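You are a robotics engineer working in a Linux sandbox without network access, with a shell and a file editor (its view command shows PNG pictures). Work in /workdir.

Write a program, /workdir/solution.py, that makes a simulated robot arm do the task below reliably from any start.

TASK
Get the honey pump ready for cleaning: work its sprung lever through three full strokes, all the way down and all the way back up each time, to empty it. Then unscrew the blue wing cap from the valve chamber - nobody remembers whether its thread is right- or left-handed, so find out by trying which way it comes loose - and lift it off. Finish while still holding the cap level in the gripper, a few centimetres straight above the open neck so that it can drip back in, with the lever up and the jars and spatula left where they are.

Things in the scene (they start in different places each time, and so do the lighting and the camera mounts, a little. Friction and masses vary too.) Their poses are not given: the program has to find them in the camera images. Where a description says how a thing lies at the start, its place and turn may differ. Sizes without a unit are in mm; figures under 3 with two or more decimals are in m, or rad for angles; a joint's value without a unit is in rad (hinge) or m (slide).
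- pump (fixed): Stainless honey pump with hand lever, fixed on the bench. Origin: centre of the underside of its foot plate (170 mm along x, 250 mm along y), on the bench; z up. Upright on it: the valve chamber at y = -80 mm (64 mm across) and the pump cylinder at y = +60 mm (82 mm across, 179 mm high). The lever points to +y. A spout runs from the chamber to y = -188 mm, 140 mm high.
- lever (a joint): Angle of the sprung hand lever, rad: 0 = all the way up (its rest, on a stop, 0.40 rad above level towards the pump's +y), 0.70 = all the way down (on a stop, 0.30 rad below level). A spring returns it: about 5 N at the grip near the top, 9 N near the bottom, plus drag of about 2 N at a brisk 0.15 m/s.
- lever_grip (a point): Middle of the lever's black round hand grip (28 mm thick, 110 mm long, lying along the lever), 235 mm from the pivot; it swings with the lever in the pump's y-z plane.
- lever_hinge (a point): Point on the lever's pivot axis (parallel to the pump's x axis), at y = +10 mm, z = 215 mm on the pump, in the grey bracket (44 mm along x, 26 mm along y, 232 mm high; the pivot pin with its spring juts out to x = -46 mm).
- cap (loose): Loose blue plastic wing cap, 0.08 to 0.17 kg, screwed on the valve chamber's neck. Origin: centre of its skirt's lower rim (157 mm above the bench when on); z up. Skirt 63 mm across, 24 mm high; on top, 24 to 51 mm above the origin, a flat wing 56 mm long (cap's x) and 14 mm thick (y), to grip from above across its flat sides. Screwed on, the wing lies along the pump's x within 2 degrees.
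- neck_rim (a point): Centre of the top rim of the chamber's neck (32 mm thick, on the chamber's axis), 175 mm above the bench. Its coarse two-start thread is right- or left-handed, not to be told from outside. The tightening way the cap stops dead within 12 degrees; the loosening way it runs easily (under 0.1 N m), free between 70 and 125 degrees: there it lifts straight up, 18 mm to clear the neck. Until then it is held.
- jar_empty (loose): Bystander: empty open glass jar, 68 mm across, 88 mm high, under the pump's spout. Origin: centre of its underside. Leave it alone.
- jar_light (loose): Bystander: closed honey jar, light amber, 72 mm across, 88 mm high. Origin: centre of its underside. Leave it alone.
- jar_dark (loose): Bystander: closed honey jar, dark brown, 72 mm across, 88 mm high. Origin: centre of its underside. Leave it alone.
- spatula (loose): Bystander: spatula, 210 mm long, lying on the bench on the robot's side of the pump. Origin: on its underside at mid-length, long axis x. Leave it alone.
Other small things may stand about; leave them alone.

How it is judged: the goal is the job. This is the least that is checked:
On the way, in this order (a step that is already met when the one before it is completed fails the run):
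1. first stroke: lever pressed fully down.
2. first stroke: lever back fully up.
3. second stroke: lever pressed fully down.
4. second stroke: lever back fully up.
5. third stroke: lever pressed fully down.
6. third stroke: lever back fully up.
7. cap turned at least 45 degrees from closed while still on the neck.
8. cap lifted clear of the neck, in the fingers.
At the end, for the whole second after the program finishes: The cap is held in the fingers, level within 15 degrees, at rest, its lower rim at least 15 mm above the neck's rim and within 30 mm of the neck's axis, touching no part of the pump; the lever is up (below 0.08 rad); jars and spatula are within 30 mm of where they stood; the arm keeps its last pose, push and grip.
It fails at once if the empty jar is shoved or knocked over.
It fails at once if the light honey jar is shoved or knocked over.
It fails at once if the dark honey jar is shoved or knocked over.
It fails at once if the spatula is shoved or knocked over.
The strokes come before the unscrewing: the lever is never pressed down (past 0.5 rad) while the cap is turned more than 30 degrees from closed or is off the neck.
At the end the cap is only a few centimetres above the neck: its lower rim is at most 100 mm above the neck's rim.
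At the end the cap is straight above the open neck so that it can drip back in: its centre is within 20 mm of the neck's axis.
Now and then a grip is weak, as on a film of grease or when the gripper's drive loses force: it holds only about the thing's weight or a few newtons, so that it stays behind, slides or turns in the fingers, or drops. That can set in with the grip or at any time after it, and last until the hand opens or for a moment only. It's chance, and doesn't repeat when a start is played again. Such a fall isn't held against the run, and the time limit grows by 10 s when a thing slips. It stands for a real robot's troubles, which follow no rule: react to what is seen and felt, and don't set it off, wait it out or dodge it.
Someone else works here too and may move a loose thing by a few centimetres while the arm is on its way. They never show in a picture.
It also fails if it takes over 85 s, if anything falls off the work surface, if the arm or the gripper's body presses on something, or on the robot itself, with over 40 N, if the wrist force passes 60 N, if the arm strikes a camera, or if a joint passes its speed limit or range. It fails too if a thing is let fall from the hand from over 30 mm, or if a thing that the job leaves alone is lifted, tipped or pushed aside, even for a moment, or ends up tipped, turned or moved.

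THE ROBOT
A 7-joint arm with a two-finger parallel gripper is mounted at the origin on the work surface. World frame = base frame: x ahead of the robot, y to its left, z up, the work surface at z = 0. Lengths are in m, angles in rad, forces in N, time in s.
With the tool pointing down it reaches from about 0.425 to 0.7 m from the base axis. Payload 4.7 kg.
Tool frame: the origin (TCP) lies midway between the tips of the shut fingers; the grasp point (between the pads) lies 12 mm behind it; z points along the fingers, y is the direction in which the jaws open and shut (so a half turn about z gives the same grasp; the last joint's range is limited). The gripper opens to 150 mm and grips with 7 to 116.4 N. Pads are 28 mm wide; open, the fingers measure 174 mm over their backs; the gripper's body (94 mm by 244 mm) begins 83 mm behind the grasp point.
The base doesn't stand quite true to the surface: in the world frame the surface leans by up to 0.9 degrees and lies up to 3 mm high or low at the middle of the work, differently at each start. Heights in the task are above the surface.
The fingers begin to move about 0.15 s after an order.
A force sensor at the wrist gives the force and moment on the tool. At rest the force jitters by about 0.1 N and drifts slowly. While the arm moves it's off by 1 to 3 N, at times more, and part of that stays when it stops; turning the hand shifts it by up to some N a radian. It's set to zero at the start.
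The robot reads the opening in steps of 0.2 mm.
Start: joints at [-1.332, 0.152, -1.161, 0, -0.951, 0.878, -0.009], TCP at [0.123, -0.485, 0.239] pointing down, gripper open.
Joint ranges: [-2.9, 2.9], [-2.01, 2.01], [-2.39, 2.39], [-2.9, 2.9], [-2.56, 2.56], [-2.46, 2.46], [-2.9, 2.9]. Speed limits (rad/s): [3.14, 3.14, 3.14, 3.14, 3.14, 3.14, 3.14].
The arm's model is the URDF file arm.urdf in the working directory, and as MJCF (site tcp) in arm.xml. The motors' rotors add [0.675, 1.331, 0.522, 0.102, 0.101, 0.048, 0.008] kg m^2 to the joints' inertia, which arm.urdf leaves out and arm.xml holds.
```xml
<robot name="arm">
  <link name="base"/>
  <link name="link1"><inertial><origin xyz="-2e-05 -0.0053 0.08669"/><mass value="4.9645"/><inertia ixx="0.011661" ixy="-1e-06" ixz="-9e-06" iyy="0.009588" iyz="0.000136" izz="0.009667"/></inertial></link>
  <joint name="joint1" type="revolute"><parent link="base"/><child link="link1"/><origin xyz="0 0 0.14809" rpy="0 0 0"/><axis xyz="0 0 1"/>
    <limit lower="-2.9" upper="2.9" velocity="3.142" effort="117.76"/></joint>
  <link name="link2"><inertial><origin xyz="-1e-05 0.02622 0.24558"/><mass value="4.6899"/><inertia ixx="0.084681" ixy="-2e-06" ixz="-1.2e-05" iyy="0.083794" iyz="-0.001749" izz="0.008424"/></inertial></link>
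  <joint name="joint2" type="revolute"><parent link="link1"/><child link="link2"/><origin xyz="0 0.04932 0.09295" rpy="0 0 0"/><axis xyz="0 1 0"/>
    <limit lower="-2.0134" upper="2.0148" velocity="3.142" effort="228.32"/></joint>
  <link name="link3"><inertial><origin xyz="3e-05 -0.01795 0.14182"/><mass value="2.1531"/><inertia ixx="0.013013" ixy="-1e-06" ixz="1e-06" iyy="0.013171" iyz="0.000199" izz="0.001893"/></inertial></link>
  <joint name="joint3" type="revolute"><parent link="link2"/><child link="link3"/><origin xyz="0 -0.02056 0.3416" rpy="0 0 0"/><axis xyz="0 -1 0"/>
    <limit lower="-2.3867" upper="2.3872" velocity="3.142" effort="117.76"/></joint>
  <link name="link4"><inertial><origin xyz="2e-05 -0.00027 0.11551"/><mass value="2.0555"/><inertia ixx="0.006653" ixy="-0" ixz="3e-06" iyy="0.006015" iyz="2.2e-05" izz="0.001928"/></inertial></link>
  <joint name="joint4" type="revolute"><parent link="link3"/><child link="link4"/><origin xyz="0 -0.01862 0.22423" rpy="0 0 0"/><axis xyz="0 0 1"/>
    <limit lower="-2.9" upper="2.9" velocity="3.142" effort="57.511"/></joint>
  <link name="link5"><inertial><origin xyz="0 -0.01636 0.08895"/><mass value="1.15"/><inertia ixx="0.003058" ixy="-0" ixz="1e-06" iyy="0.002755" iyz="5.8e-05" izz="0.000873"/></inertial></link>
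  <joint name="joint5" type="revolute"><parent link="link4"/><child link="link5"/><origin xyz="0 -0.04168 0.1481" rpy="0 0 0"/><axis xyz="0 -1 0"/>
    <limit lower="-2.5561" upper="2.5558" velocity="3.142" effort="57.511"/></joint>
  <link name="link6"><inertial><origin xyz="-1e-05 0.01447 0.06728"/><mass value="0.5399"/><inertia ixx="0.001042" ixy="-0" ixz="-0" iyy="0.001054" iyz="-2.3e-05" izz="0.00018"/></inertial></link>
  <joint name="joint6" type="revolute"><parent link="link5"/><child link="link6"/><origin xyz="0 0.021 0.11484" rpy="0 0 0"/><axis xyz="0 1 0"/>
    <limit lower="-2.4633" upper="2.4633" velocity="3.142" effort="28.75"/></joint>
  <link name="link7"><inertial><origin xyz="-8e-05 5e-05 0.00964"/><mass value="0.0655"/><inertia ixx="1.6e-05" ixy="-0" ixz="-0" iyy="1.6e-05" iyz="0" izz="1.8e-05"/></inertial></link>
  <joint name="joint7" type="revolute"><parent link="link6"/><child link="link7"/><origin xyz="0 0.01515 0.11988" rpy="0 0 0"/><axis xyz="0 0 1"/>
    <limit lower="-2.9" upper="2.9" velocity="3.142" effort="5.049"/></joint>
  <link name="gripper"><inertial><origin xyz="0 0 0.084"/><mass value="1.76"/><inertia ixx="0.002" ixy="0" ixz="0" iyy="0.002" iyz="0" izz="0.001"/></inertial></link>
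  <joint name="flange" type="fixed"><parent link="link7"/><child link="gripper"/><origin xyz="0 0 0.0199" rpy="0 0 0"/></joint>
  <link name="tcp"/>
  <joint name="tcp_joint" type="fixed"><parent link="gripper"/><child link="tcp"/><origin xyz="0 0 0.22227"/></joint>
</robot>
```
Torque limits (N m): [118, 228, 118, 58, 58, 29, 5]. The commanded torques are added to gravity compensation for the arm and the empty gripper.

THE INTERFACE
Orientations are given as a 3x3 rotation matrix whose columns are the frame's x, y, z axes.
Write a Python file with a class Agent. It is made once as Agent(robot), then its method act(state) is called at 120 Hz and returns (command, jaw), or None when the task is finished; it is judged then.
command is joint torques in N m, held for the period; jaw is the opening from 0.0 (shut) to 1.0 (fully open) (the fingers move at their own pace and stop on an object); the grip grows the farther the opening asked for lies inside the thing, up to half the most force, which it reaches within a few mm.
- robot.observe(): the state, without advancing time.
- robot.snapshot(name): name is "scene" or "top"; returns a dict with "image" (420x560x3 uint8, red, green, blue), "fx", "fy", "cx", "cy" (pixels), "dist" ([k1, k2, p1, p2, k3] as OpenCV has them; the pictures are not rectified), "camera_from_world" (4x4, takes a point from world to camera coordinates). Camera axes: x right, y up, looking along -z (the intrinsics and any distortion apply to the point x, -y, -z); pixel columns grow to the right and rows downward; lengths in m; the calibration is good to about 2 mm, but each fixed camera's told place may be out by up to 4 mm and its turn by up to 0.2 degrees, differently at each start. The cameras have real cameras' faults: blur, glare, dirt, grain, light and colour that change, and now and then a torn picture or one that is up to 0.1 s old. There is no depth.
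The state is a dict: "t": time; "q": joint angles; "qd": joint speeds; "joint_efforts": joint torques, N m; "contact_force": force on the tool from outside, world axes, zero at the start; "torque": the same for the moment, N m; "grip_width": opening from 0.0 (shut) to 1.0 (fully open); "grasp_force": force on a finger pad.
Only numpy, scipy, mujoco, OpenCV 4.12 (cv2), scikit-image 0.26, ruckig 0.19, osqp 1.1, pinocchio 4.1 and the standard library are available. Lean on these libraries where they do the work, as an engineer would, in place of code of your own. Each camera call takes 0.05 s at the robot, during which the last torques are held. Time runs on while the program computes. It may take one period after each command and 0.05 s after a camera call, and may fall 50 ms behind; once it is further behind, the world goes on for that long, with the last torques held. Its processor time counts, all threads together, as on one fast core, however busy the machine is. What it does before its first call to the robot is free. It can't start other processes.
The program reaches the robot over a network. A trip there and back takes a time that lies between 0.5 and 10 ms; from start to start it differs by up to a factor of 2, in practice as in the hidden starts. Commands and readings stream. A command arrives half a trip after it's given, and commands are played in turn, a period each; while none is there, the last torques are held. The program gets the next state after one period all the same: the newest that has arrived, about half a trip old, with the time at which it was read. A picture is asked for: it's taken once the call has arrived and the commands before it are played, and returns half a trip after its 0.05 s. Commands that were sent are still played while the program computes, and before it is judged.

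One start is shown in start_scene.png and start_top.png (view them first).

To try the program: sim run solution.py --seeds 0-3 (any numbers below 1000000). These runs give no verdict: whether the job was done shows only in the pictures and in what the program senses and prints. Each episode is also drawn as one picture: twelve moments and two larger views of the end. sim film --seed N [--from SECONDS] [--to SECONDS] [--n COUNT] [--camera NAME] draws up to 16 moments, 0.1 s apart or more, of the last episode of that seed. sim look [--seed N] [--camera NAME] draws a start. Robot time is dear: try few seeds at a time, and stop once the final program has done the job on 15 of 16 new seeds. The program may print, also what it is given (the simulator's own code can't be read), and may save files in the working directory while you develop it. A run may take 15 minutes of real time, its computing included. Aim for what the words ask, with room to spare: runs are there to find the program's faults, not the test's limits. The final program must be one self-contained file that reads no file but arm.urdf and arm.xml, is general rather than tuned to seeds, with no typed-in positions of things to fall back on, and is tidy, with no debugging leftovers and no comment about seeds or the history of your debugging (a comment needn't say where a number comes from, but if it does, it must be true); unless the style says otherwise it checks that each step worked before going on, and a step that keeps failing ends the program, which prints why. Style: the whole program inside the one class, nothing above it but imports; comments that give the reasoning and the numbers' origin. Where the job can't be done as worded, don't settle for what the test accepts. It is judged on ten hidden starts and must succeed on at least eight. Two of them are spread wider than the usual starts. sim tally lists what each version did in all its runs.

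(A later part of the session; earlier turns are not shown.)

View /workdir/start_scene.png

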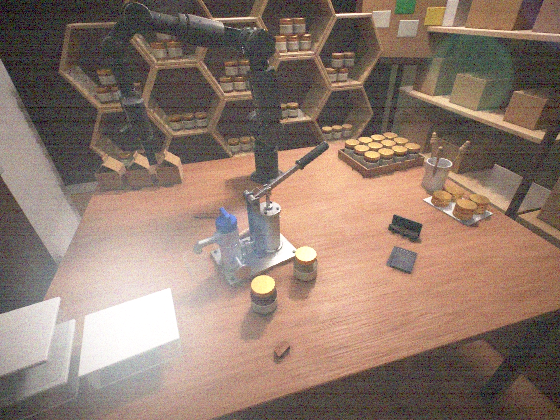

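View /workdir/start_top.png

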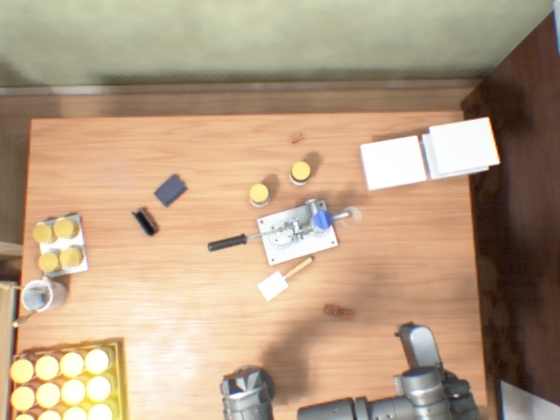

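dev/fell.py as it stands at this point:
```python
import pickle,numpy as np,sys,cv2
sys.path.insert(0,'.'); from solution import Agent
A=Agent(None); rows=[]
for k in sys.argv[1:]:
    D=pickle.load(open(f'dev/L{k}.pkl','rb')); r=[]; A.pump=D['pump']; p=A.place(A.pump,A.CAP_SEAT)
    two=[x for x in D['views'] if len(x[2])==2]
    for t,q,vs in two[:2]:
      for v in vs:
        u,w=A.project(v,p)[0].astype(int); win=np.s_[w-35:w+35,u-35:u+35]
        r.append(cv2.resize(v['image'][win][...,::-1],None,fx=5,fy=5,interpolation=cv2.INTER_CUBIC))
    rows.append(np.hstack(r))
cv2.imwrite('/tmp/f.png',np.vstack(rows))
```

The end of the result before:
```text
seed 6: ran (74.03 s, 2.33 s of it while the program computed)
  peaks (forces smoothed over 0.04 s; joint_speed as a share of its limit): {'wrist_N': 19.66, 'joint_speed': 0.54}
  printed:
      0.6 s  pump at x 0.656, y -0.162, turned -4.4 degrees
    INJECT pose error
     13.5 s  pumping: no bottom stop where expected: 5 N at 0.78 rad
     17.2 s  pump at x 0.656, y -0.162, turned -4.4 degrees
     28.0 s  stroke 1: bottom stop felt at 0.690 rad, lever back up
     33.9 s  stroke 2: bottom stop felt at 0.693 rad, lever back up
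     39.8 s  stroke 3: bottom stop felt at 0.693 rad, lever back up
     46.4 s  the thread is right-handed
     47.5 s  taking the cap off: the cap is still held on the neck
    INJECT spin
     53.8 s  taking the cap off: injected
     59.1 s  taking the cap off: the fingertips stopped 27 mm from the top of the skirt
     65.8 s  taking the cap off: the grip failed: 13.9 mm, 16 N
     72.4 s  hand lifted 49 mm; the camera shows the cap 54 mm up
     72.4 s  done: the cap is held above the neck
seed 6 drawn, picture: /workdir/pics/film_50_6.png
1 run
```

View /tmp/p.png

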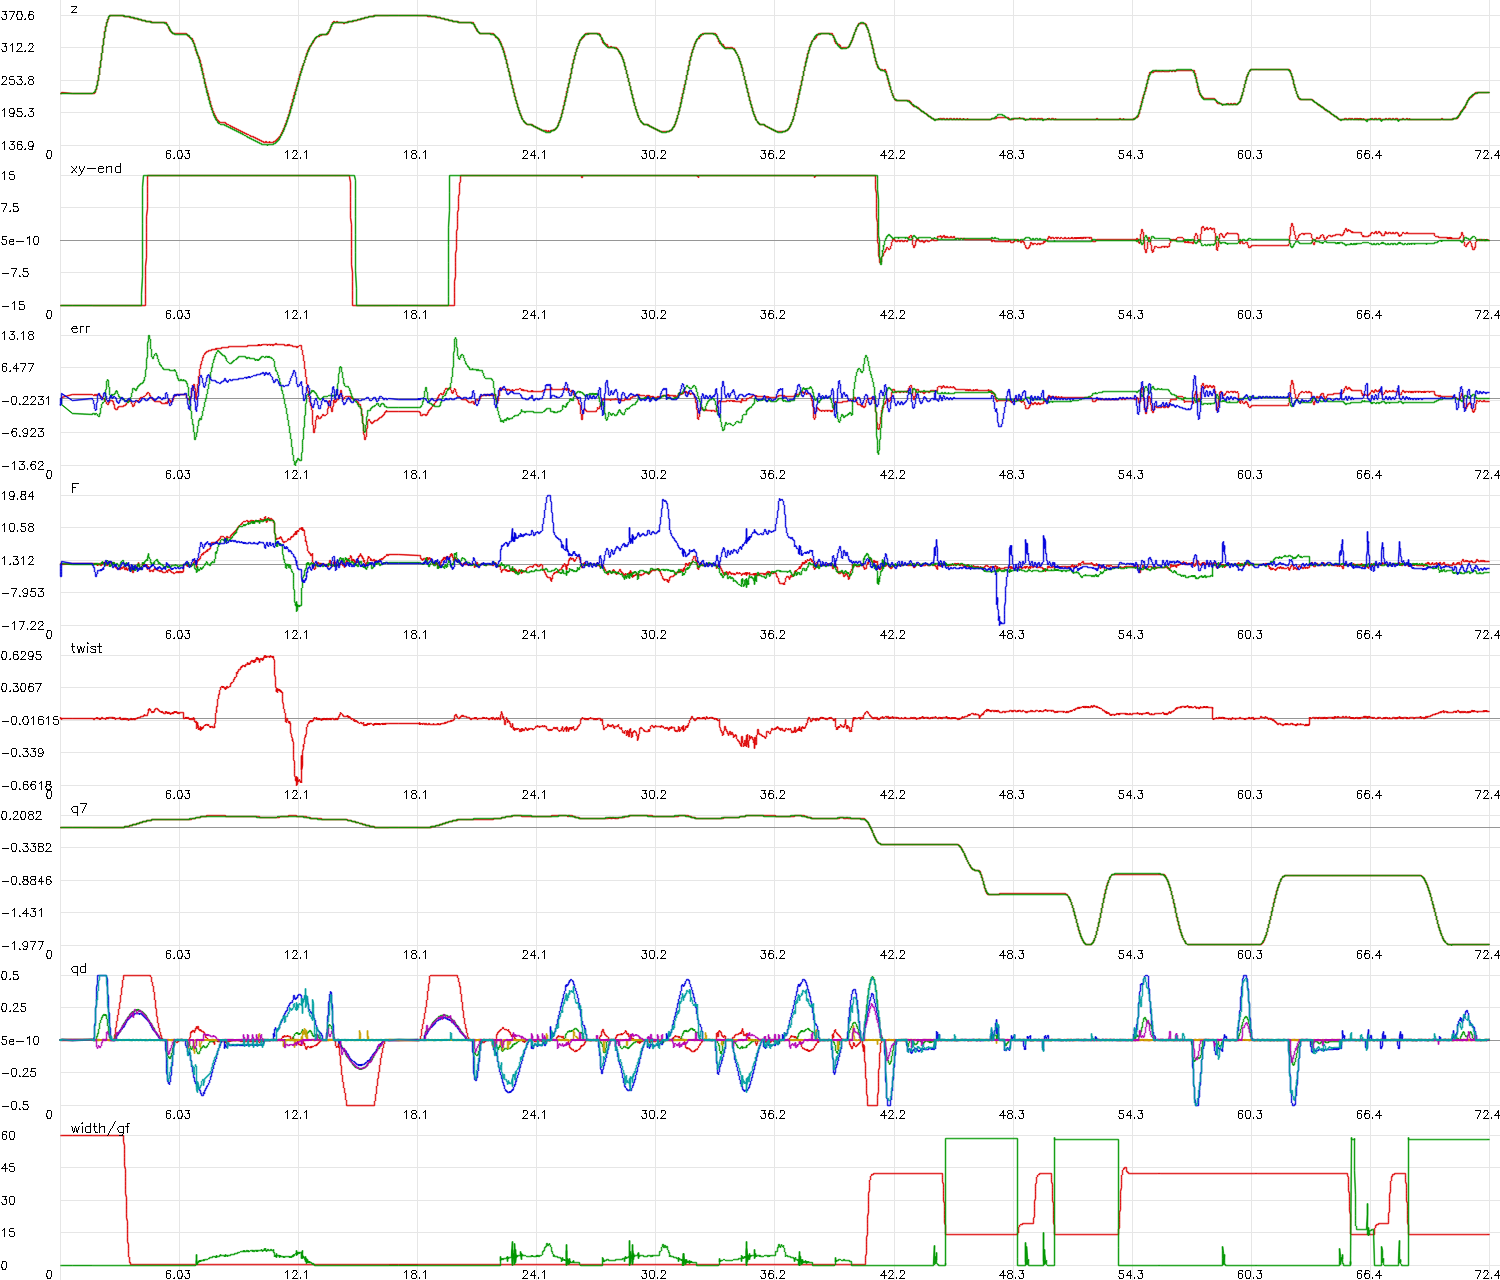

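```bash
cd /workdir; sed -n '/- motion/,$p' solution.py; awk 'length>120' solution.py | wc -l; wc -l solution.py
```

```text
    # ---------------------------------------------------------------- motion

    @staticmethod
    def hand_down(yaw):
        """Tool pointing down, its jaws along the y axis of a frame turned by yaw."""
        c, s = np.cos(yaw), np.sin(yaw)
        return np.array([[-c, -s, 0], [-s, c, 0], [0, 0, -1.0]])

    @staticmethod
    def yaw_of(hand):
        return np.arctan2(-hand[0, 1], hand[1, 1])

    @staticmethod
    def wrap(angle, limit):
        return (angle + limit) % (2 * limit) - limit

    def ramp(self, start, end, speed):
        """Minimum-jerk values from start to end, one a period, at about this mean speed."""
        count = int(np.hypot((end - start) / speed, 0.3) / self.DT)
        u = np.arange(1, count + 1) / count
        return start + (end - start) * u ** 3 * (10 - 15 * u + 6 * u * u)

    def wait(self, seconds):
        for _ in range(round(seconds / self.DT)):
            yield

    def tare(self):
        """The force sensor shifts with every move, so it is zeroed before each delicate one."""
        yield from self.wait(0.1)
        # Two cycles of the arm's 6.7 Hz ringing.
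        readings = []
        for _ in self.wait(0.3):
            readings.append(self.wrench)
            yield
        self.zero = np.mean(readings, axis=0)

    def yielding(self):
        """The next goal for a hand that gives way to force, at 0.8 mm/s per N beyond the sensor's error."""
        speed = 0.0008 * (self.force - np.clip(self.force, -1.5, 1.5))
        return self.goal + np.clip(speed, -0.015, 0.015) * self.DT

    def touch_down(self):
        """Lowers the hand until something pushes back, or well past where the skirt should be, then
        backs off 1 mm so that the fingers can move without rubbing. Returns the height of the touch."""
        floor = self.skirt_top[2] - 0.014
        yield from self.creep(-0.025, lambda: self.force[2] > 5 or self.goal[2] < floor)
        touch = self.tcp[2]
        yield from self.creep(0.012, lambda: self.tcp[2] > touch + 0.001 or self.goal[2] > touch + 0.008)
        return touch

    def creep(self, speed, arrived):
        """Moves up or down by what is measured: friction lets the goal run a few mm ahead of the hand."""
        share = 0.0
        while not arrived():
            share = min(share + self.DT / 0.15, 1.0)
            yield from self.step(self.goal + share * speed * self.DT * self.UP)
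        self.relax(np.r_[self.goal[:2], self.tcp[2]], self.hand)

    def relax(self, point, hand):
        """Takes the goal back to where the hand has stopped, without a jolt, so that no push builds up."""
        self.goal, self.hand = point, hand
        self.q_goal = self.q_previous = self.newton(self.q_goal, point, hand, np.zeros(7))[0]
        self.integral[:] = 0

    def step(self, point, hand=None):
        """Moves the goal to a nearby tool pose, for one period."""
        self.goal = point
        if hand is not None:
            self.hand = hand
        self.q_goal, _ = self.newton(self.q_goal, point, self.hand, np.zeros(7))
        yield

    def move_line(self, point, speed):
        start = self.goal
        for u in self.ramp(0, 1, speed / (np.linalg.norm(point - start) + 1e-9)):
            yield from self.step(start + (point - start) * u)

    def move_joints(self, q):
        start = self.q_goal
        # Mean speeds; the peaks are 1.9 times these, at most 60 % of the joints' limit.
        seconds = np.max(np.abs(q - start) / [0.6, 0.4, 0.4, 0.5, 0.5, 0.5, 1.0]) + 0.3
        for u in self.ramp(0, 1, 1 / seconds):
            self.q_goal = start + (q - start) * u
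            yield
        self.goal, self.hand = self.forward(q)

    def forward(self, q):
        self.data.qpos[:] = q
        mujoco.mj_kinematics(self.model, self.data)
        tcp = self.data.site("tcp")
        return tcp.xpos.copy(), tcp.xmat.reshape(3, 3).copy()

    def newton(self, q, point, hand, drift):
        """One damped step towards a tool pose, plus as much of `drift` as leaves the tool alone."""
        position, rotation = self.forward(q)
        mujoco.mj_comPos(self.model, self.data)
        jacobian = np.zeros((6, 7))
        mujoco.mj_jacSite(self.model, self.data, jacobian[:3], jacobian[3:], self.model.site("tcp").id)
        error = np.r_[point - position, cv2.Rodrigues(hand @ rotation.T)[0].ravel()]
        damped = jacobian @ jacobian.T + 1e-4 * np.eye(6)
        change = drift + jacobian.T @ np.linalg.solve(damped, error - jacobian @ drift)
        return q + change / max(1, np.abs(change).max() / 0.2), np.linalg.norm(error)

    def solve(self, point, hand, bend):
        """Joint angles for a tool pose, or its half turn, with the elbow bent by at least `bend`."""
        bearing = np.arctan2(point[1], point[0])
        # An arched posture, like the one the arm starts in.
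        posture = np.array([bearing, 0.3, -1.05, 0, -0.9, 0.9, self.wrap(bearing - self.yaw_of(hand), np.pi)])
        q = posture
        for i in range(24):
            q, error = self.newton(q, point, hand, (0.3 if i < 14 else 0) * (posture - q))
        q[6] = self.wrap(q[6], np.pi / 2)
        return q if error < 1e-4 and q[2] < -bend else None

    def first_reachable(self, solutions, name):
        for q in solutions:
            if q is not None:
                return q
        raise self.Abort(f"the {name} is out of reach")

    def sense(self, state):
        reading = np.r_[state["contact_force"], state["torque"]]
        if self.state is None:
            self.q_goal = self.q_previous = self.q_motor = np.array(state["q"])
            self.goal, self.hand = self.forward(self.q_goal)
            self.qd_goal, self.integral = np.zeros(7), np.zeros(7)
            self.wrench, self.zero = reading, np.zeros(6)
        self.state = state
        self.wrench = self.wrench + 0.25 * (reading - self.wrench)  # smoothed over 30 ms
        self.force, self.twist = (self.wrench - self.zero)[:3], (self.wrench - self.zero)[5]
        self.width = state["grip_width"] * self.JAW_SPAN
        self.tcp, self.tool = self.forward(state["q"])
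        self.q_motor = self.q_motor + state["qd"] * self.DT
        self.q_motor += (state["q"] - self.q_motor) * self.DT / self.BLEND_TIME

    def servo(self):
        """Joint PID with inertia and friction fed forward."""
        change = 0.4 * ((self.q_goal - self.q_previous) / self.DT - self.qd_goal)
        self.qd_goal += change
        self.q_previous = self.q_goal
        if self.parked:
            return np.zeros(7)
        self.data.qpos[:] = self.q_goal
        mujoco.mj_forward(self.model, self.data)
        inertia = np.zeros(7)
        # Clipped, because a move that ends on contact stops its goal dead.
        mujoco.mj_mulM(self.model, self.data, inertia, np.clip(change / self.DT, -3, 3))
        friction = self.COULOMB + self.LOAD_FRICTION * np.abs(self.data.qfrc_bias)
        error = self.q_goal - self.q_motor
        self.integral += 2 * self.KP * (error - np.clip(error, -3e-4, 3e-4)) * self.DT
        self.integral[self.integral * error < 0] *= 0.85  # friction has changed sides
        self.integral = np.clip(self.integral, -0.6 * friction, 0.6 * friction)
        # Friction varies, and too much help would make the joints chatter: 70 % is given.
        helping = 0.7 * friction * np.tanh(self.qd_goal / 0.01 + error / 0.006) + self.VISCOUS * self.qd_goal
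        return inertia + helping + self.KP * error + self.KD * (self.qd_goal - self.state["qd"]) + self.integral

    # ---------------------------------------------------------------- vision

    def find_pump(self):
        views = yield from self.look(5, ["scene", "top"])
        self.pump = self.fit_pump(views, self.search_pump(views))
        solids = self.solids(self.pump)
        unseen = [part for part in solids if all(self.match(view, solids, part, 4)[1] < self.SEEN for view in views)]
        if len(unseen) > 1:  # glare may hide one part; two fix the pose
            raise self.Retry(f"neither camera shows the {' or the '.join(unseen)} where the best fit puts them")
        self.first_cap_contrast = self.cap_contrast(views[0])
        self.skirt_top = self.place(self.pump, self.CAP_SEAT + self.SKIRT_HEIGHT * self.UP)
        self.say(f"pump at x {self.pump[0]:.3f}, y {self.pump[1]:.3f}, turned {np.degrees(self.pump[5]):.1f} degrees")

    def find_pump_again(self):
        yield from self.move_line(np.r_[self.goal[:2], self.goal[2] + 0.02], 0.06)
        yield from self.move_joints(self.q_aside)
        yield from self.find_pump()

    def cap_contrast(self, view):
        """How much bluer the seated cap's place is than the steel of the pump."""
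        labels = self.draw(view, self.solids(self.pump), self.BLUENESS)
        cap, steel = (np.median(view["blue"][labels == self.BLUENESS[part]]) for part in ("cap", "steel"))
        return cap - steel

    def sight_held_cap(self):
        """How far below its place in the fingers the cap is seen (m), and how clearly.
        Only the scene camera can see under the hand, and only the skirt's lower rim is unhidden."""
        view, = yield from self.look(3, ["scene"])
        origin = self.tcp - self.SKIRT_HEIGHT * self.UP
        solids = self.solids(self.pump, origin)
        skirt = solids["cap"][0]
        shift, score = self.match(view, solids, "cap", 9, around=skirt[skirt[:, 2] < skirt[:, 2].mean()])
        down = np.subtract(*self.project(view, [origin - 0.01 * self.UP, origin])) / 0.01
        return shift @ down / (down @ down), score

    def look(self, count, names):
        """Colour maps from each camera. The median of several pictures drops grain and tears."""
        # Torques are held through a camera call. With none, friction keeps the arm still.
        self.parked = True
        yield from self.wait(0.1)
        views = []
        for name in names:
            shots = [self.robot.snapshot(name) for _ in range(count)]
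            image = np.median([shot["image"] for shot in shots], axis=0).astype(np.float32)
            r, g, b = cv2.split(cv2.GaussianBlur(image, (0, 0), 0.7))
            # Ratios and logarithms ignore the exposure; the constants tame noise in the dark.
            views.append(dict(shots[0], blue=(b - np.maximum(r, g)) / (r + g + b + 30), dark=-np.log(r + 10)))
        yield
        self.parked = False
        return views

    def build_shapes(self):
        """Convex pieces as point sets: the pump's in its frame, the cap's in its own. The task gives
        the sizes, except those of the plate's thickness, the lever's bar and the spout's bore."""
        def box(centre, half):
            return centre + np.array(half) * (2 * np.array(list(np.ndindex(2, 2, 2))) - 1)

        def rod(a, b, radius):
            a, b, x = np.array(a, float), np.array(b, float), np.array([1.0, 0, 0])
            t = np.linspace(0, 2 * np.pi, 16, endpoint=False)[:, None]
            ring = radius * (np.cos(t) * x + np.sin(t) * np.cross(b - a, x) / np.linalg.norm(b - a))
            return np.vstack([a + ring, b + ring])

        grip = self.on_lever(0)
        half_grip = 0.055 * (grip - self.HINGE) / self.LEVER_ARM
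        return {
            "steel": [box([0, 0, 0.005], [0.085, 0.125, 0.005]),  # foot plate
                      rod([0, -0.08, 0], self.CAP_SEAT, 0.032),  # valve chamber
                      rod(self.CAP_SEAT, [0, -0.08, 0.175], 0.016),  # neck
                      rod([0, -0.08, 0.13], [0, -0.188, 0.13], 0.01),  # spout
                      rod([0, 0.06, 0], [0, 0.06, 0.179], 0.041),  # cylinder
                      box([0, 0.01, 0.116], [0.022, 0.013, 0.116]),  # bracket
                      rod(self.HINGE, grip, 0.006)],  # lever
            "grip": [rod(grip - half_grip, grip + half_grip, self.GRIP_RADIUS)],
            "cap": [rod([0, 0, 0], [0, 0, self.SKIRT_HEIGHT], 0.0315),
                    box([0, 0, self.SKIRT_HEIGHT + self.WING_HEIGHT / 2],
                        [0.028, self.WING_THICKNESS / 2, self.WING_HEIGHT / 2])]}

    @staticmethod
    def place(pose, points):
        return Rotation.from_euler("xyz", pose[3:6]).apply(points) + pose[:3]

    def solids(self, pump, cap_origin=None):
        """The shapes in the world; the cap is on its seat unless its origin is given."""
        if cap_origin is None:
            cap_origin = self.place(pump, self.CAP_SEAT)
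        poses = {"steel": pump, "grip": pump, "cap": np.r_[cap_origin, pump[3:5], pump[5] + self.turned]}
        return {part: [self.place(poses[part], piece) for piece in pieces] for part, pieces in self.shapes.items()}

    @staticmethod
    def project(view, points):
        transform = view["camera_from_world"]
        local = (np.atleast_2d(points) @ transform[:3, :3].T + transform[:3, 3]) * [1, -1, -1]
        matrix = np.array([[view["fx"], 0, view["cx"]], [0, view["fy"], view["cy"]], [0, 0, 1]])
        return cv2.projectPoints(local, np.zeros(3), np.zeros(3), matrix, np.array(view["dist"], float))[0][:, 0]

    @staticmethod
    def pixel_size(view, point):
        return abs(view["camera_from_world"][2] @ np.r_[point, 1]) / view["fx"]

    def draw(self, view, solids, levels):
        image = np.zeros(view["blue"].shape, np.uint8)
        for part, level in levels.items():
            for piece in solids[part]:
                corners = np.round(self.project(view, piece) * 16).astype(np.int32)
                cv2.fillConvexPoly(image, cv2.convexHull(corners), level, cv2.LINE_AA, shift=4)
        return image

    def search_pump(self, views):
        """A rough pose: the pump is drawn at every heading around each likely place of its cap."""
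        x, y = np.meshgrid(np.arange(0.1, 0.9, 0.006), np.arange(-0.7, 0.7, 0.006))  # the arm's reach, and more
        grid = np.c_[x.ravel(), y.ravel(), np.full(x.size, self.CAP_SEAT[2] + self.SKIRT_HEIGHT)]
        votes = []
        for view in views:
            # Blue spots of the cap's size, about 20 pixels across.
            spots = cv2.GaussianBlur(view["blue"], (0, 0), 4) - cv2.GaussianBlur(view["blue"], (0, 0), 12)
            pixels = self.project(view, grid).astype(np.float32).reshape(*x.shape, 2)
            vote = cv2.remap(spots, pixels, None, cv2.INTER_LINEAR)
            votes.append(vote / (vote.max() + 1e-6))
        # The best places by both cameras, and by each alone in case the other is dazzled.
        places = []
        for vote in [sum(votes)] + votes:
            peaks = np.flatnonzero(maximum_filter(vote, 9) == vote)
            places.extend(grid[peaks[np.argsort(-vote.flat[peaks])[:5]]])
        poses = []
        for spot in places:
            for yaw in np.radians(np.arange(-180, 180, 8)):
                pose = np.array([0, 0, 0, 0, 0, yaw])
                pose[:2] = (spot - self.place(pose, self.CAP_SEAT))[:2]
                poses.append(pose)
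        return max(poses, key=lambda pose: self.likeness(views, pose))

    def likeness(self, views, pose):
        """Correlation of the drawn pump with the pictures, in a window that holds it at any heading."""
        solids, total = self.solids(pose), 0.0
        for view in views:
            centre = self.project(view, self.place(pose, self.CAP_SEAT))[0].astype(int)
            u, v = np.clip(centre, 0, np.array(view["blue"].shape[::-1]) - 1)
            window = np.s_[max(v - 100, 0):v + 100:2, max(u - 140, 0):u + 140:2]
            drawn = self.draw(view, solids, self.BLUENESS)[window].astype(np.float32)
            # Taking off the local mean removes haze and uneven light.
            seen, drawn = (image - cv2.blur(image, (15, 15)) for image in (view["blue"][window], drawn))
            total += np.vdot(seen, drawn) / (np.linalg.norm(seen) * np.linalg.norm(drawn) + 1e-9)
        return total

    def match(self, view, solids, part, reach, around=None):
        """The shift in pixels, up to `reach`, that best lays a drawn part on the picture, and its score.
        `around` narrows the comparison to the neighbourhood of some points."""
        outline = self.project(view, np.vstack(solids[part]) if around is None else around)
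        u0, v0 = np.maximum(outline.min(0).astype(int) - 4, reach)
        u1, v1 = np.minimum(outline.max(0).astype(int) + 6, np.array(view["blue"].shape[::-1]) - reach)
        if min(u1 - u0, v1 - v0) < 8:
            return np.zeros(2), 0.0
        cues = {"blue": self.BLUENESS, "dark": {"grip": 255}} if part == "grip" else {"blue": self.BLUENESS}
        scores = 0
        for cue, levels in cues.items():
            drawn = cv2.GaussianBlur(self.draw(view, solids, levels)[v0:v1, u0:u1].astype(np.float32), (0, 0), 1)
            seen = view[cue][v0 - reach:v1 + reach, u0 - reach:u1 + reach]
            scores = scores + cv2.matchTemplate(seen, drawn, cv2.TM_CCOEFF_NORMED) / len(cues)
        _, score, _, peak = cv2.minMaxLoc(cv2.resize(scores, None, fx=8, fy=8, interpolation=cv2.INTER_LANCZOS4))
        return (np.array(peak) + 0.5) / 8 - 0.5 - reach, score

    def fit_pump(self, views, pose):
        """Refines the pose from where each camera shows the body, the grip and the cap."""
        centres = {"steel": np.zeros(3), "grip": self.on_lever(0), "cap": self.CAP_SEAT + self.SKIRT_HEIGHT * self.UP}

        def residuals(unknowns, sightings):
            # Each camera gets an offset for its mounting error. The spreads for the offsets and for
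            # the bench's height and lean are about half the bounds that the task gives.
            offsets = unknowns[6:].reshape(-1, 2)
            misses = [weight @ ((self.project(views[i], self.place(unknowns, centre))[0] - pixel) * size + offsets[i])
                      for i, centre, pixel, size, weight in sightings]
            return np.r_[np.ravel(misses), unknowns[2] / 0.002, unknowns[3:5] / 0.007, unknowns[6:] / 0.003]

        for reach in (12, 6, 4):
            solids, sightings = self.solids(pose), []
            for i, view in enumerate(views):
                for part, centre in centres.items():
                    shift, score = self.match(view, solids, part, reach)
                    point = self.place(pose, centre)
                    pixel = self.project(view, point)[0]
                    # A clear match is trusted to 1.5 mm, half a pixel; a poor one not at all.
                    weight = np.eye(2) * np.clip((score - 0.3) / 0.5, 0, 1) / 0.0015
                    if part == "grip":  # it merges into the lever's bar, so it says little lengthwise
                        along = pixel - self.project(view, self.place(pose, self.HINGE))[0]
                        weight = weight @ (np.eye(2) - 0.8 * np.outer(along, along) / (along @ along))
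                    sightings.append((i, centre, pixel + shift, self.pixel_size(view, point), weight))
            start = np.r_[pose, np.zeros(2 * len(views))]
            pose = least_squares(residuals, start, args=(sightings,), loss="soft_l1", x_scale=0.01, ftol=1e-4).x[:6]
        return pose
0
669 solution.py
```

```bash
cd /workdir; sed -i "s/the sizes, except those of the plate's thickness, the lever's bar and the spout's bore\./the sizes, except the thicknesses of the plate, the lever's bar and the spout, which are guessed./" solution.py; awk 'length>120' solution.py; sim run solution.py --seeds 1000-1007 | tee /tmp/final1.log | grep -v -E "printed|drawn" | sed 's/(forces smoothed.*limit)//'
```

```text
seed 1000: ran (42.94 s, 1.05 s of it while the program computed)
  peaks : {'wrist_N': 18.58, 'joint_speed': 0.41}
      0.6 s  pump at x 0.525, y 0.012, turned -9.4 degrees
     13.6 s  stroke 1: bottom stop felt at 0.719 rad, lever back up
     19.9 s  stroke 2: bottom stop felt at 0.720 rad, lever back up
     26.3 s  stroke 3: bottom stop felt at 0.720 rad, lever back up
     32.8 s  taking the cap off: the grip failed: 14.1 mm, 2 N
     37.9 s  the thread is left-handed
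     41.6 s  hand lifted 49 mm; the camera shows the cap 51 mm up
     41.6 s  done: the cap is held above the neck
seed 1001: ran (37.69 s, 1.03 s of it while the program computed)
  peaks : {'wrist_N': 19.56, 'joint_speed': 0.42}
      0.6 s  pump at x 0.484, y -0.185, turned 12.1 degrees
     12.6 s  stroke 1: bottom stop felt at 0.699 rad, lever back up
     18.6 s  stroke 2: bottom stop felt at 0.701 rad, lever back up
     24.6 s  stroke 3: bottom stop felt at 0.698 rad, lever back up
     32.6 s  the thread is left-handed
     36.4 s  hand lifted 49 mm; the camera shows the cap 57 mm up
     36.4 s  done: the cap is held above the neck
seed 1002: ran (37.11 s, 1.02 s of it while the program computed)
  peaks : {'wrist_N': 19.69, 'joint_speed': 0.42}
      0.6 s  pump at x 0.486, y -0.047, turned -3.6 degrees
     12.9 s  stroke 1: bottom stop felt at 0.697 rad, lever back up
     19.0 s  stroke 2: bottom stop felt at 0.701 rad, lever back up
     25.0 s  stroke 3: bottom stop felt at 0.700 rad, lever back up
     32.0 s  the thread is right-handed
     35.8 s  hand lifted 48 mm; the camera shows the cap 51 mm up
     35.8 s  done: the cap is held above the neck
seed 1003: ran (37.38 s, 1.02 s of it while the program computed)
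  peaks : {'wrist_N': 19.34, 'joint_speed': 0.42}
      0.6 s  pump at x 0.537, y -0.199, turned 5.6 degrees
     12.5 s  stroke 1: bottom stop felt at 0.696 rad, lever back up
     18.5 s  stroke 2: bottom stop felt at 0.697 rad, lever back up
     24.5 s  stroke 3: bottom stop felt at 0.697 rad, lever back up
     32.3 s  the thread is left-handed
     36.1 s  hand lifted 49 mm; the camera shows the cap 53 mm up
     36.1 s  done: the cap is held above the neck
seed 1004: ran (42.86 s, 0.99 s of it while the program computed)
  peaks : {'wrist_N': 18.15, 'joint_speed': 0.42}
      0.6 s  pump at x 0.507, y -0.127, turned -3.8 degrees
     12.6 s  stroke 1: bottom stop felt at 0.694 rad, lever back up
     18.5 s  stroke 2: bottom stop felt at 0.694 rad, lever back up
     24.4 s  stroke 3: bottom stop felt at 0.694 rad, lever back up
     30.3 s  taking the cap off: the grip failed: 14.1 mm, 7 N
     33.5 s  taking the cap off: the grip failed: 13.9 mm, 33 N
     37.8 s  the thread is right-handed
     41.6 s  hand lifted 49 mm; the camera shows the cap 52 mm up
     41.6 s  done: the cap is held above the neck
seed 1005: ran (36.11 s, 0.98 s of it while the program computed)
  peaks : {'wrist_N': 19.94, 'joint_speed': 0.41}
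      0.6 s  pump at x 0.581, y -0.094, turned 4.8 degrees
     12.5 s  stroke 1: bottom stop felt at 0.687 rad, lever back up
     18.3 s  stroke 2: bottom stop felt at 0.688 rad, lever back up
     24.1 s  stroke 3: bottom stop felt at 0.688 rad, lever back up
     31.0 s  the thread is right-handed
     34.8 s  hand lifted 49 mm; the camera shows the cap 46 mm up
     34.8 s  done: the cap is held above the neck
seed 1006: ran (37.45 s, 0.96 s of it while the program computed)
  peaks : {'wrist_N': 20.09, 'joint_speed': 0.42}
      0.6 s  pump at x 0.482, y -0.121, turned -8.2 degrees
     12.6 s  stroke 1: bottom stop felt at 0.695 rad, lever back up
     18.5 s  stroke 2: bottom stop felt at 0.696 rad, lever back up
     24.5 s  stroke 3: bottom stop felt at 0.696 rad, lever back up
     32.4 s  the thread is left-handed
     36.1 s  hand lifted 48 mm; the camera shows the cap 53 mm up
     36.1 s  done: the cap is held above the neck
seed 1007: ran (38.08 s, 0.97 s of it while the program computed)
  peaks : {'wrist_N': 18.57, 'joint_speed': 0.41}
      0.6 s  pump at x 0.537, y 0.078, turned -10.2 degrees
     13.3 s  stroke 1: bottom stop felt at 0.702 rad, lever back up
     19.4 s  stroke 2: bottom stop felt at 0.702 rad, lever back up
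     25.5 s  stroke 3: bottom stop felt at 0.702 rad, lever back up
     33.0 s  the thread is right-handed
     36.8 s  hand lifted 48 mm; the camera shows the cap 46 mm up
     36.8 s  done: the cap is held above the neck
8 run
```

```bash
cd /workdir; sim run solution.py --seeds 1008-1015 | tee /tmp/final2.log | grep -v -E "printed|drawn|stroke [12]" | sed 's/(forces smoothed.*limit)//'; python - <<'E'
import cv2,numpy as np,re
txt=open('/tmp/final1.log').read()+open('/tmp/final2.log').read(); out=[]
for s,f in re.findall(r'seed (\d+) drawn, picture: (\S+)',txt):
    im=cv2.imread(f)[790:1020,770:1030]; im=cv2.resize(im,None,fx=1.5,fy=1.5,interpolation=cv2.INTER_CUBIC); cv2.putText(im,s,(5,20),0,.6,(0,255,0),2); out.append(im)
cv2.imwrite('/tmp/f.png',np.vstack([np.hstack(out[i:i+4]) for i in range(0,16,4)]))
E
sim tally
```

View /tmp/f.png

```text
seed 1008: ran (36.11 s, 1.0 s of it while the program computed)
  peaks : {'wrist_N': 19.64, 'joint_speed': 0.42}
      0.6 s  pump at x 0.607, y -0.129, turned 17.1 degrees
     24.3 s  stroke 3: bottom stop felt at 0.688 rad, lever back up
     31.0 s  the thread is right-handed
     34.8 s  hand lifted 48 mm; the camera shows the cap 48 mm up
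     34.8 s  done: the cap is held above the neck
seed 1009: ran (36.63 s, 1.01 s of it while the program computed)
  peaks : {'wrist_N': 18.94, 'joint_speed': 0.41}
      0.6 s  pump at x 0.591, y -0.003, turned -6.9 degrees
     24.7 s  stroke 3: bottom stop felt at 0.691 rad, lever back up
     31.6 s  the thread is right-handed
     35.3 s  hand lifted 49 mm; the camera shows the cap 48 mm up
     35.3 s  done: the cap is held above the neck
seed 1010: ran (36.55 s, 0.98 s of it while the program computed)
  peaks : {'wrist_N': 18.86, 'joint_speed': 0.42}
      0.6 s  pump at x 0.520, y -0.129, turned 17.1 degrees
     24.6 s  stroke 3: bottom stop felt at 0.695 rad, lever back up
     31.5 s  the thread is right-handed
     35.2 s  hand lifted 49 mm; the camera shows the cap 55 mm up
     35.2 s  done: the cap is held above the neck
seed 1011: ran (36.93 s, 0.78 s of it while the program computed)
  peaks : {'wrist_N': 18.57, 'joint_speed': 0.41}
      0.6 s  pump at x 0.525, y -0.009, turned -14.3 degrees
     24.5 s  stroke 3: bottom stop felt at 0.693 rad, lever back up
     31.9 s  the thread is right-handed
     35.6 s  hand lifted 49 mm; the camera shows the cap 48 mm up
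     35.6 s  done: the cap is held above the neck
seed 1012: ran (36.41 s, 1.03 s of it while the program computed)
  peaks : {'wrist_N': 19.17, 'joint_speed': 0.41}
      0.6 s  pump at x 0.632, y -0.090, turned 12.8 degrees
     24.6 s  stroke 3: bottom stop felt at 0.692 rad, lever back up
     31.3 s  the thread is right-handed
     35.1 s  hand lifted 48 mm; the camera shows the cap 52 mm up
     35.1 s  done: the cap is held above the neck
seed 1013: ran (37.63 s, 0.99 s of it while the program computed)
  peaks : {'wrist_N': 20.3, 'joint_speed': 0.43}
      0.6 s  pump at x 0.543, y -0.252, turned -2.1 degrees
     24.7 s  stroke 3: bottom stop felt at 0.702 rad, lever back up
     32.5 s  the thread is left-handed
     36.3 s  hand lifted 49 mm; the camera shows the cap 50 mm up
     36.3 s  done: the cap is held above the neck
seed 1014: ran (37.58 s, 1.07 s of it while the program computed)
  peaks : {'wrist_N': 19.19, 'joint_speed': 0.42}
      0.6 s  pump at x 0.648, y 0.025, turned 17.2 degrees
     25.6 s  stroke 3: bottom stop felt at 0.705 rad, lever back up
     32.5 s  the thread is right-handed
     36.3 s  hand lifted 48 mm; the camera shows the cap 42 mm up
     36.3 s  done: the cap is held above the neck
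seed 1015: ran (37.06 s, 0.98 s of it while the program computed)
  peaks : {'wrist_N': 18.94, 'joint_speed': 0.42}
      0.6 s  pump at x 0.598, y 0.004, turned -13.6 degrees
     24.4 s  stroke 3: bottom stop felt at 0.686 rad, lever back up
     32.0 s  the thread is left-handed
     35.8 s  hand lifted 49 mm; the camera shows the cap 52 mm up
     35.8 s  done: the cap is held above the neck
8 run
version 1, dev/capture.py: 2 runs, on seeds 0-1; peak wrist force 4 N, highest fall 0 mm, largest shift of a thing to be left alone 0 mm
version 2, dev/capture.py: 14 runs, on seeds 2-15; peak wrist force 4 N, highest fall 0 mm, largest shift of a thing to be left alone 0 mm
version 3, dev/ident.py: 1 runs, on seeds 2; peak wrist force 0 N, highest fall 0 mm, largest shift of a thing to be left alone 0 mm
version 4, dev/ident.py: 1 runs, on seeds 2; peak wrist force 7 N, highest fall 0 mm, largest shift of a thing to be left alone 0 mm
version 5, dev/logged.py: 1 runs, on seeds 2; peak wrist force 24 N, highest fall 0 mm, largest shift of a thing to be left alone 0 mm
version 6, dev/logged.py: 12 runs, on seeds 1,6,11,14,20-27; peak wrist force 20 N, highest fall 0 mm, largest shift of a thing to be left alone 0 mm
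version 7, dev/inject.py: 4 runs, on seeds 20-21,23,25; peak wrist force 10 N, highest fall 851 mm, largest shift of a thing to be left alone 31 mm
version 8, dev/bore.py: 1 runs, on seeds 21; peak wrist force 9 N, highest fall 0 mm, largest shift of a thing to be left alone 0 mm
version 9, dev/inject.py: 4 runs, on seeds 20-21,23,25; peak wrist force 29 N, highest fall 95 mm, largest shift of a thing to be left alone 0 mm
version 10, dev/inject.py: 9 runs, on seeds 1,6,20-21,25,27; peak wrist force 10 N, highest fall 97 mm, largest shift of a thing to be left alone 25 mm
version 11, dev/branches.py: 1 runs, on seeds 6; peak wrist force 20 N, highest fall 0 mm, largest shift of a thing to be left alone 0 mm
version 12, solution.py as it stands: 16 runs, on seeds 1000-1015; peak wrist force 20 N, highest fall 0 mm, largest shift of a thing to be left alone 0 mm
```

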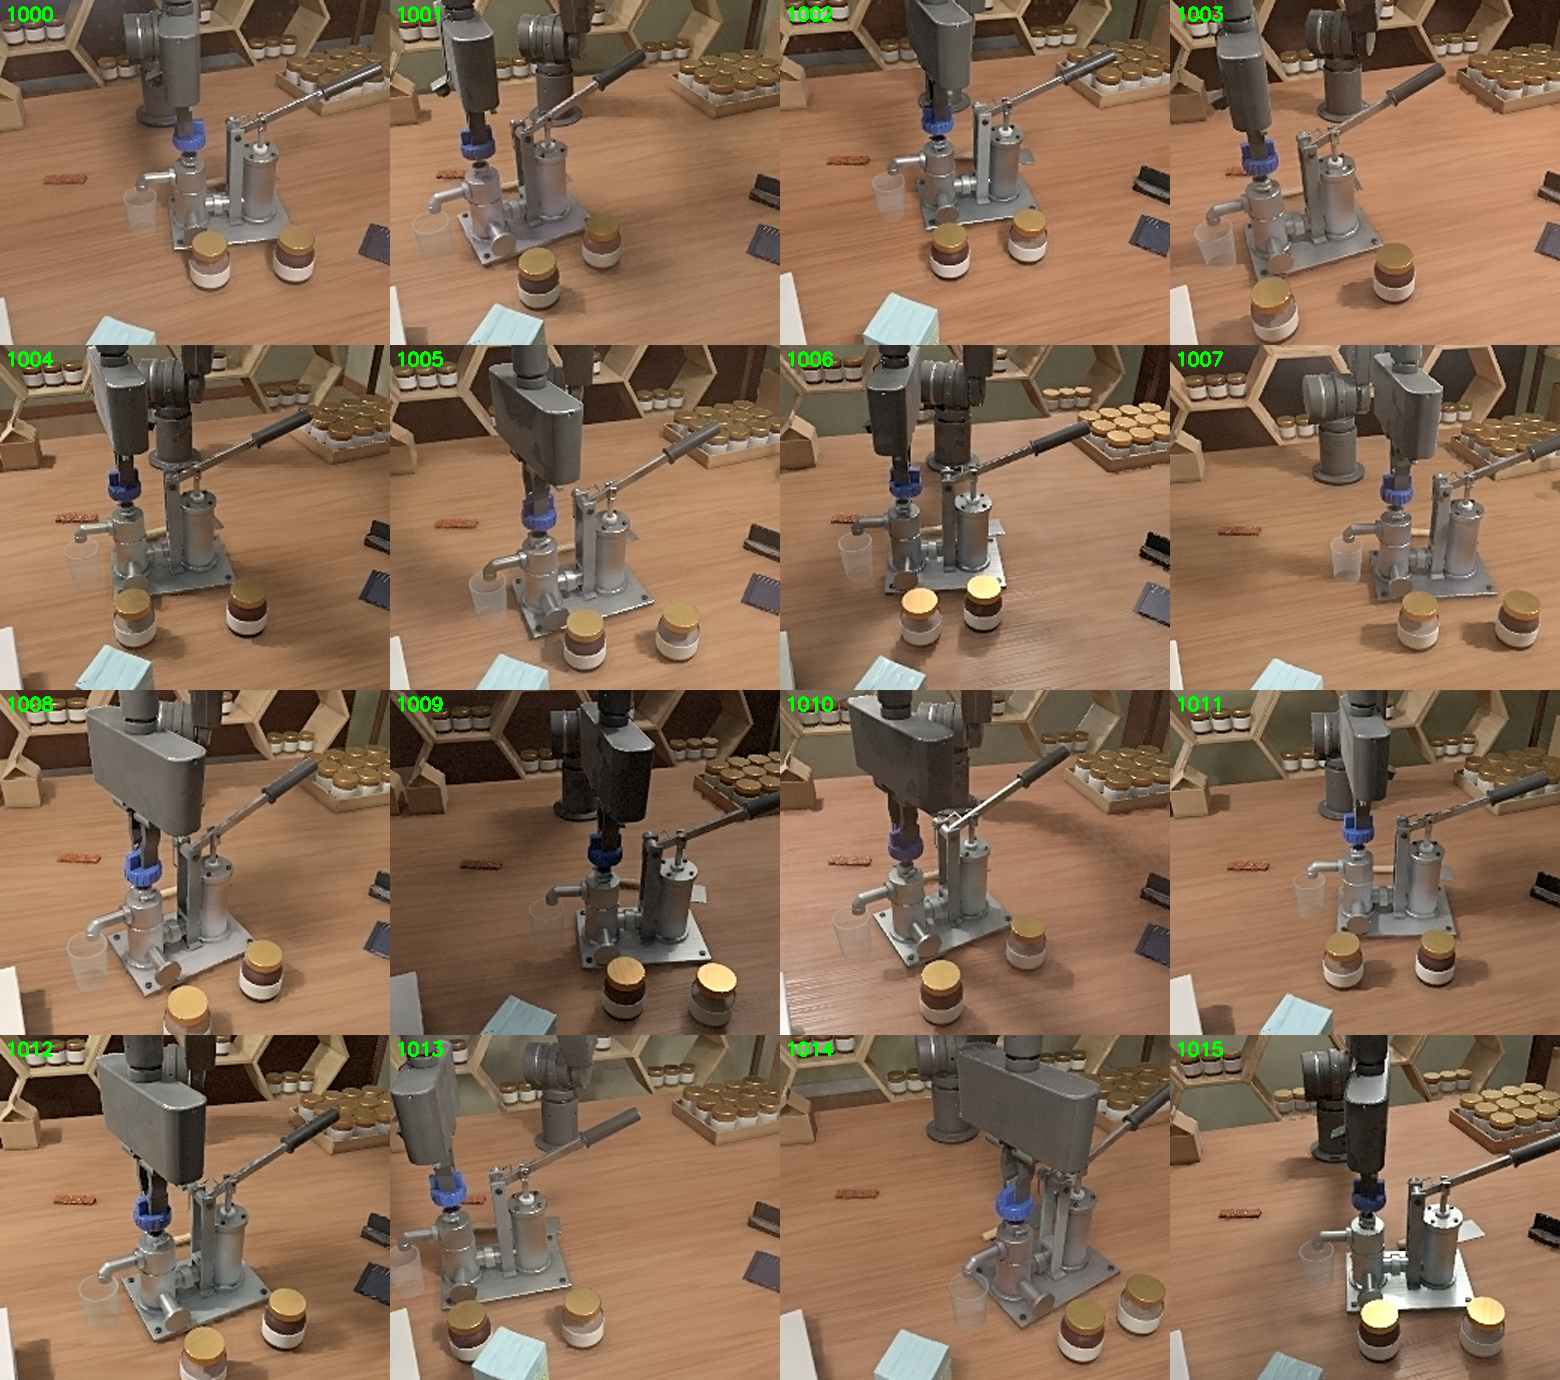

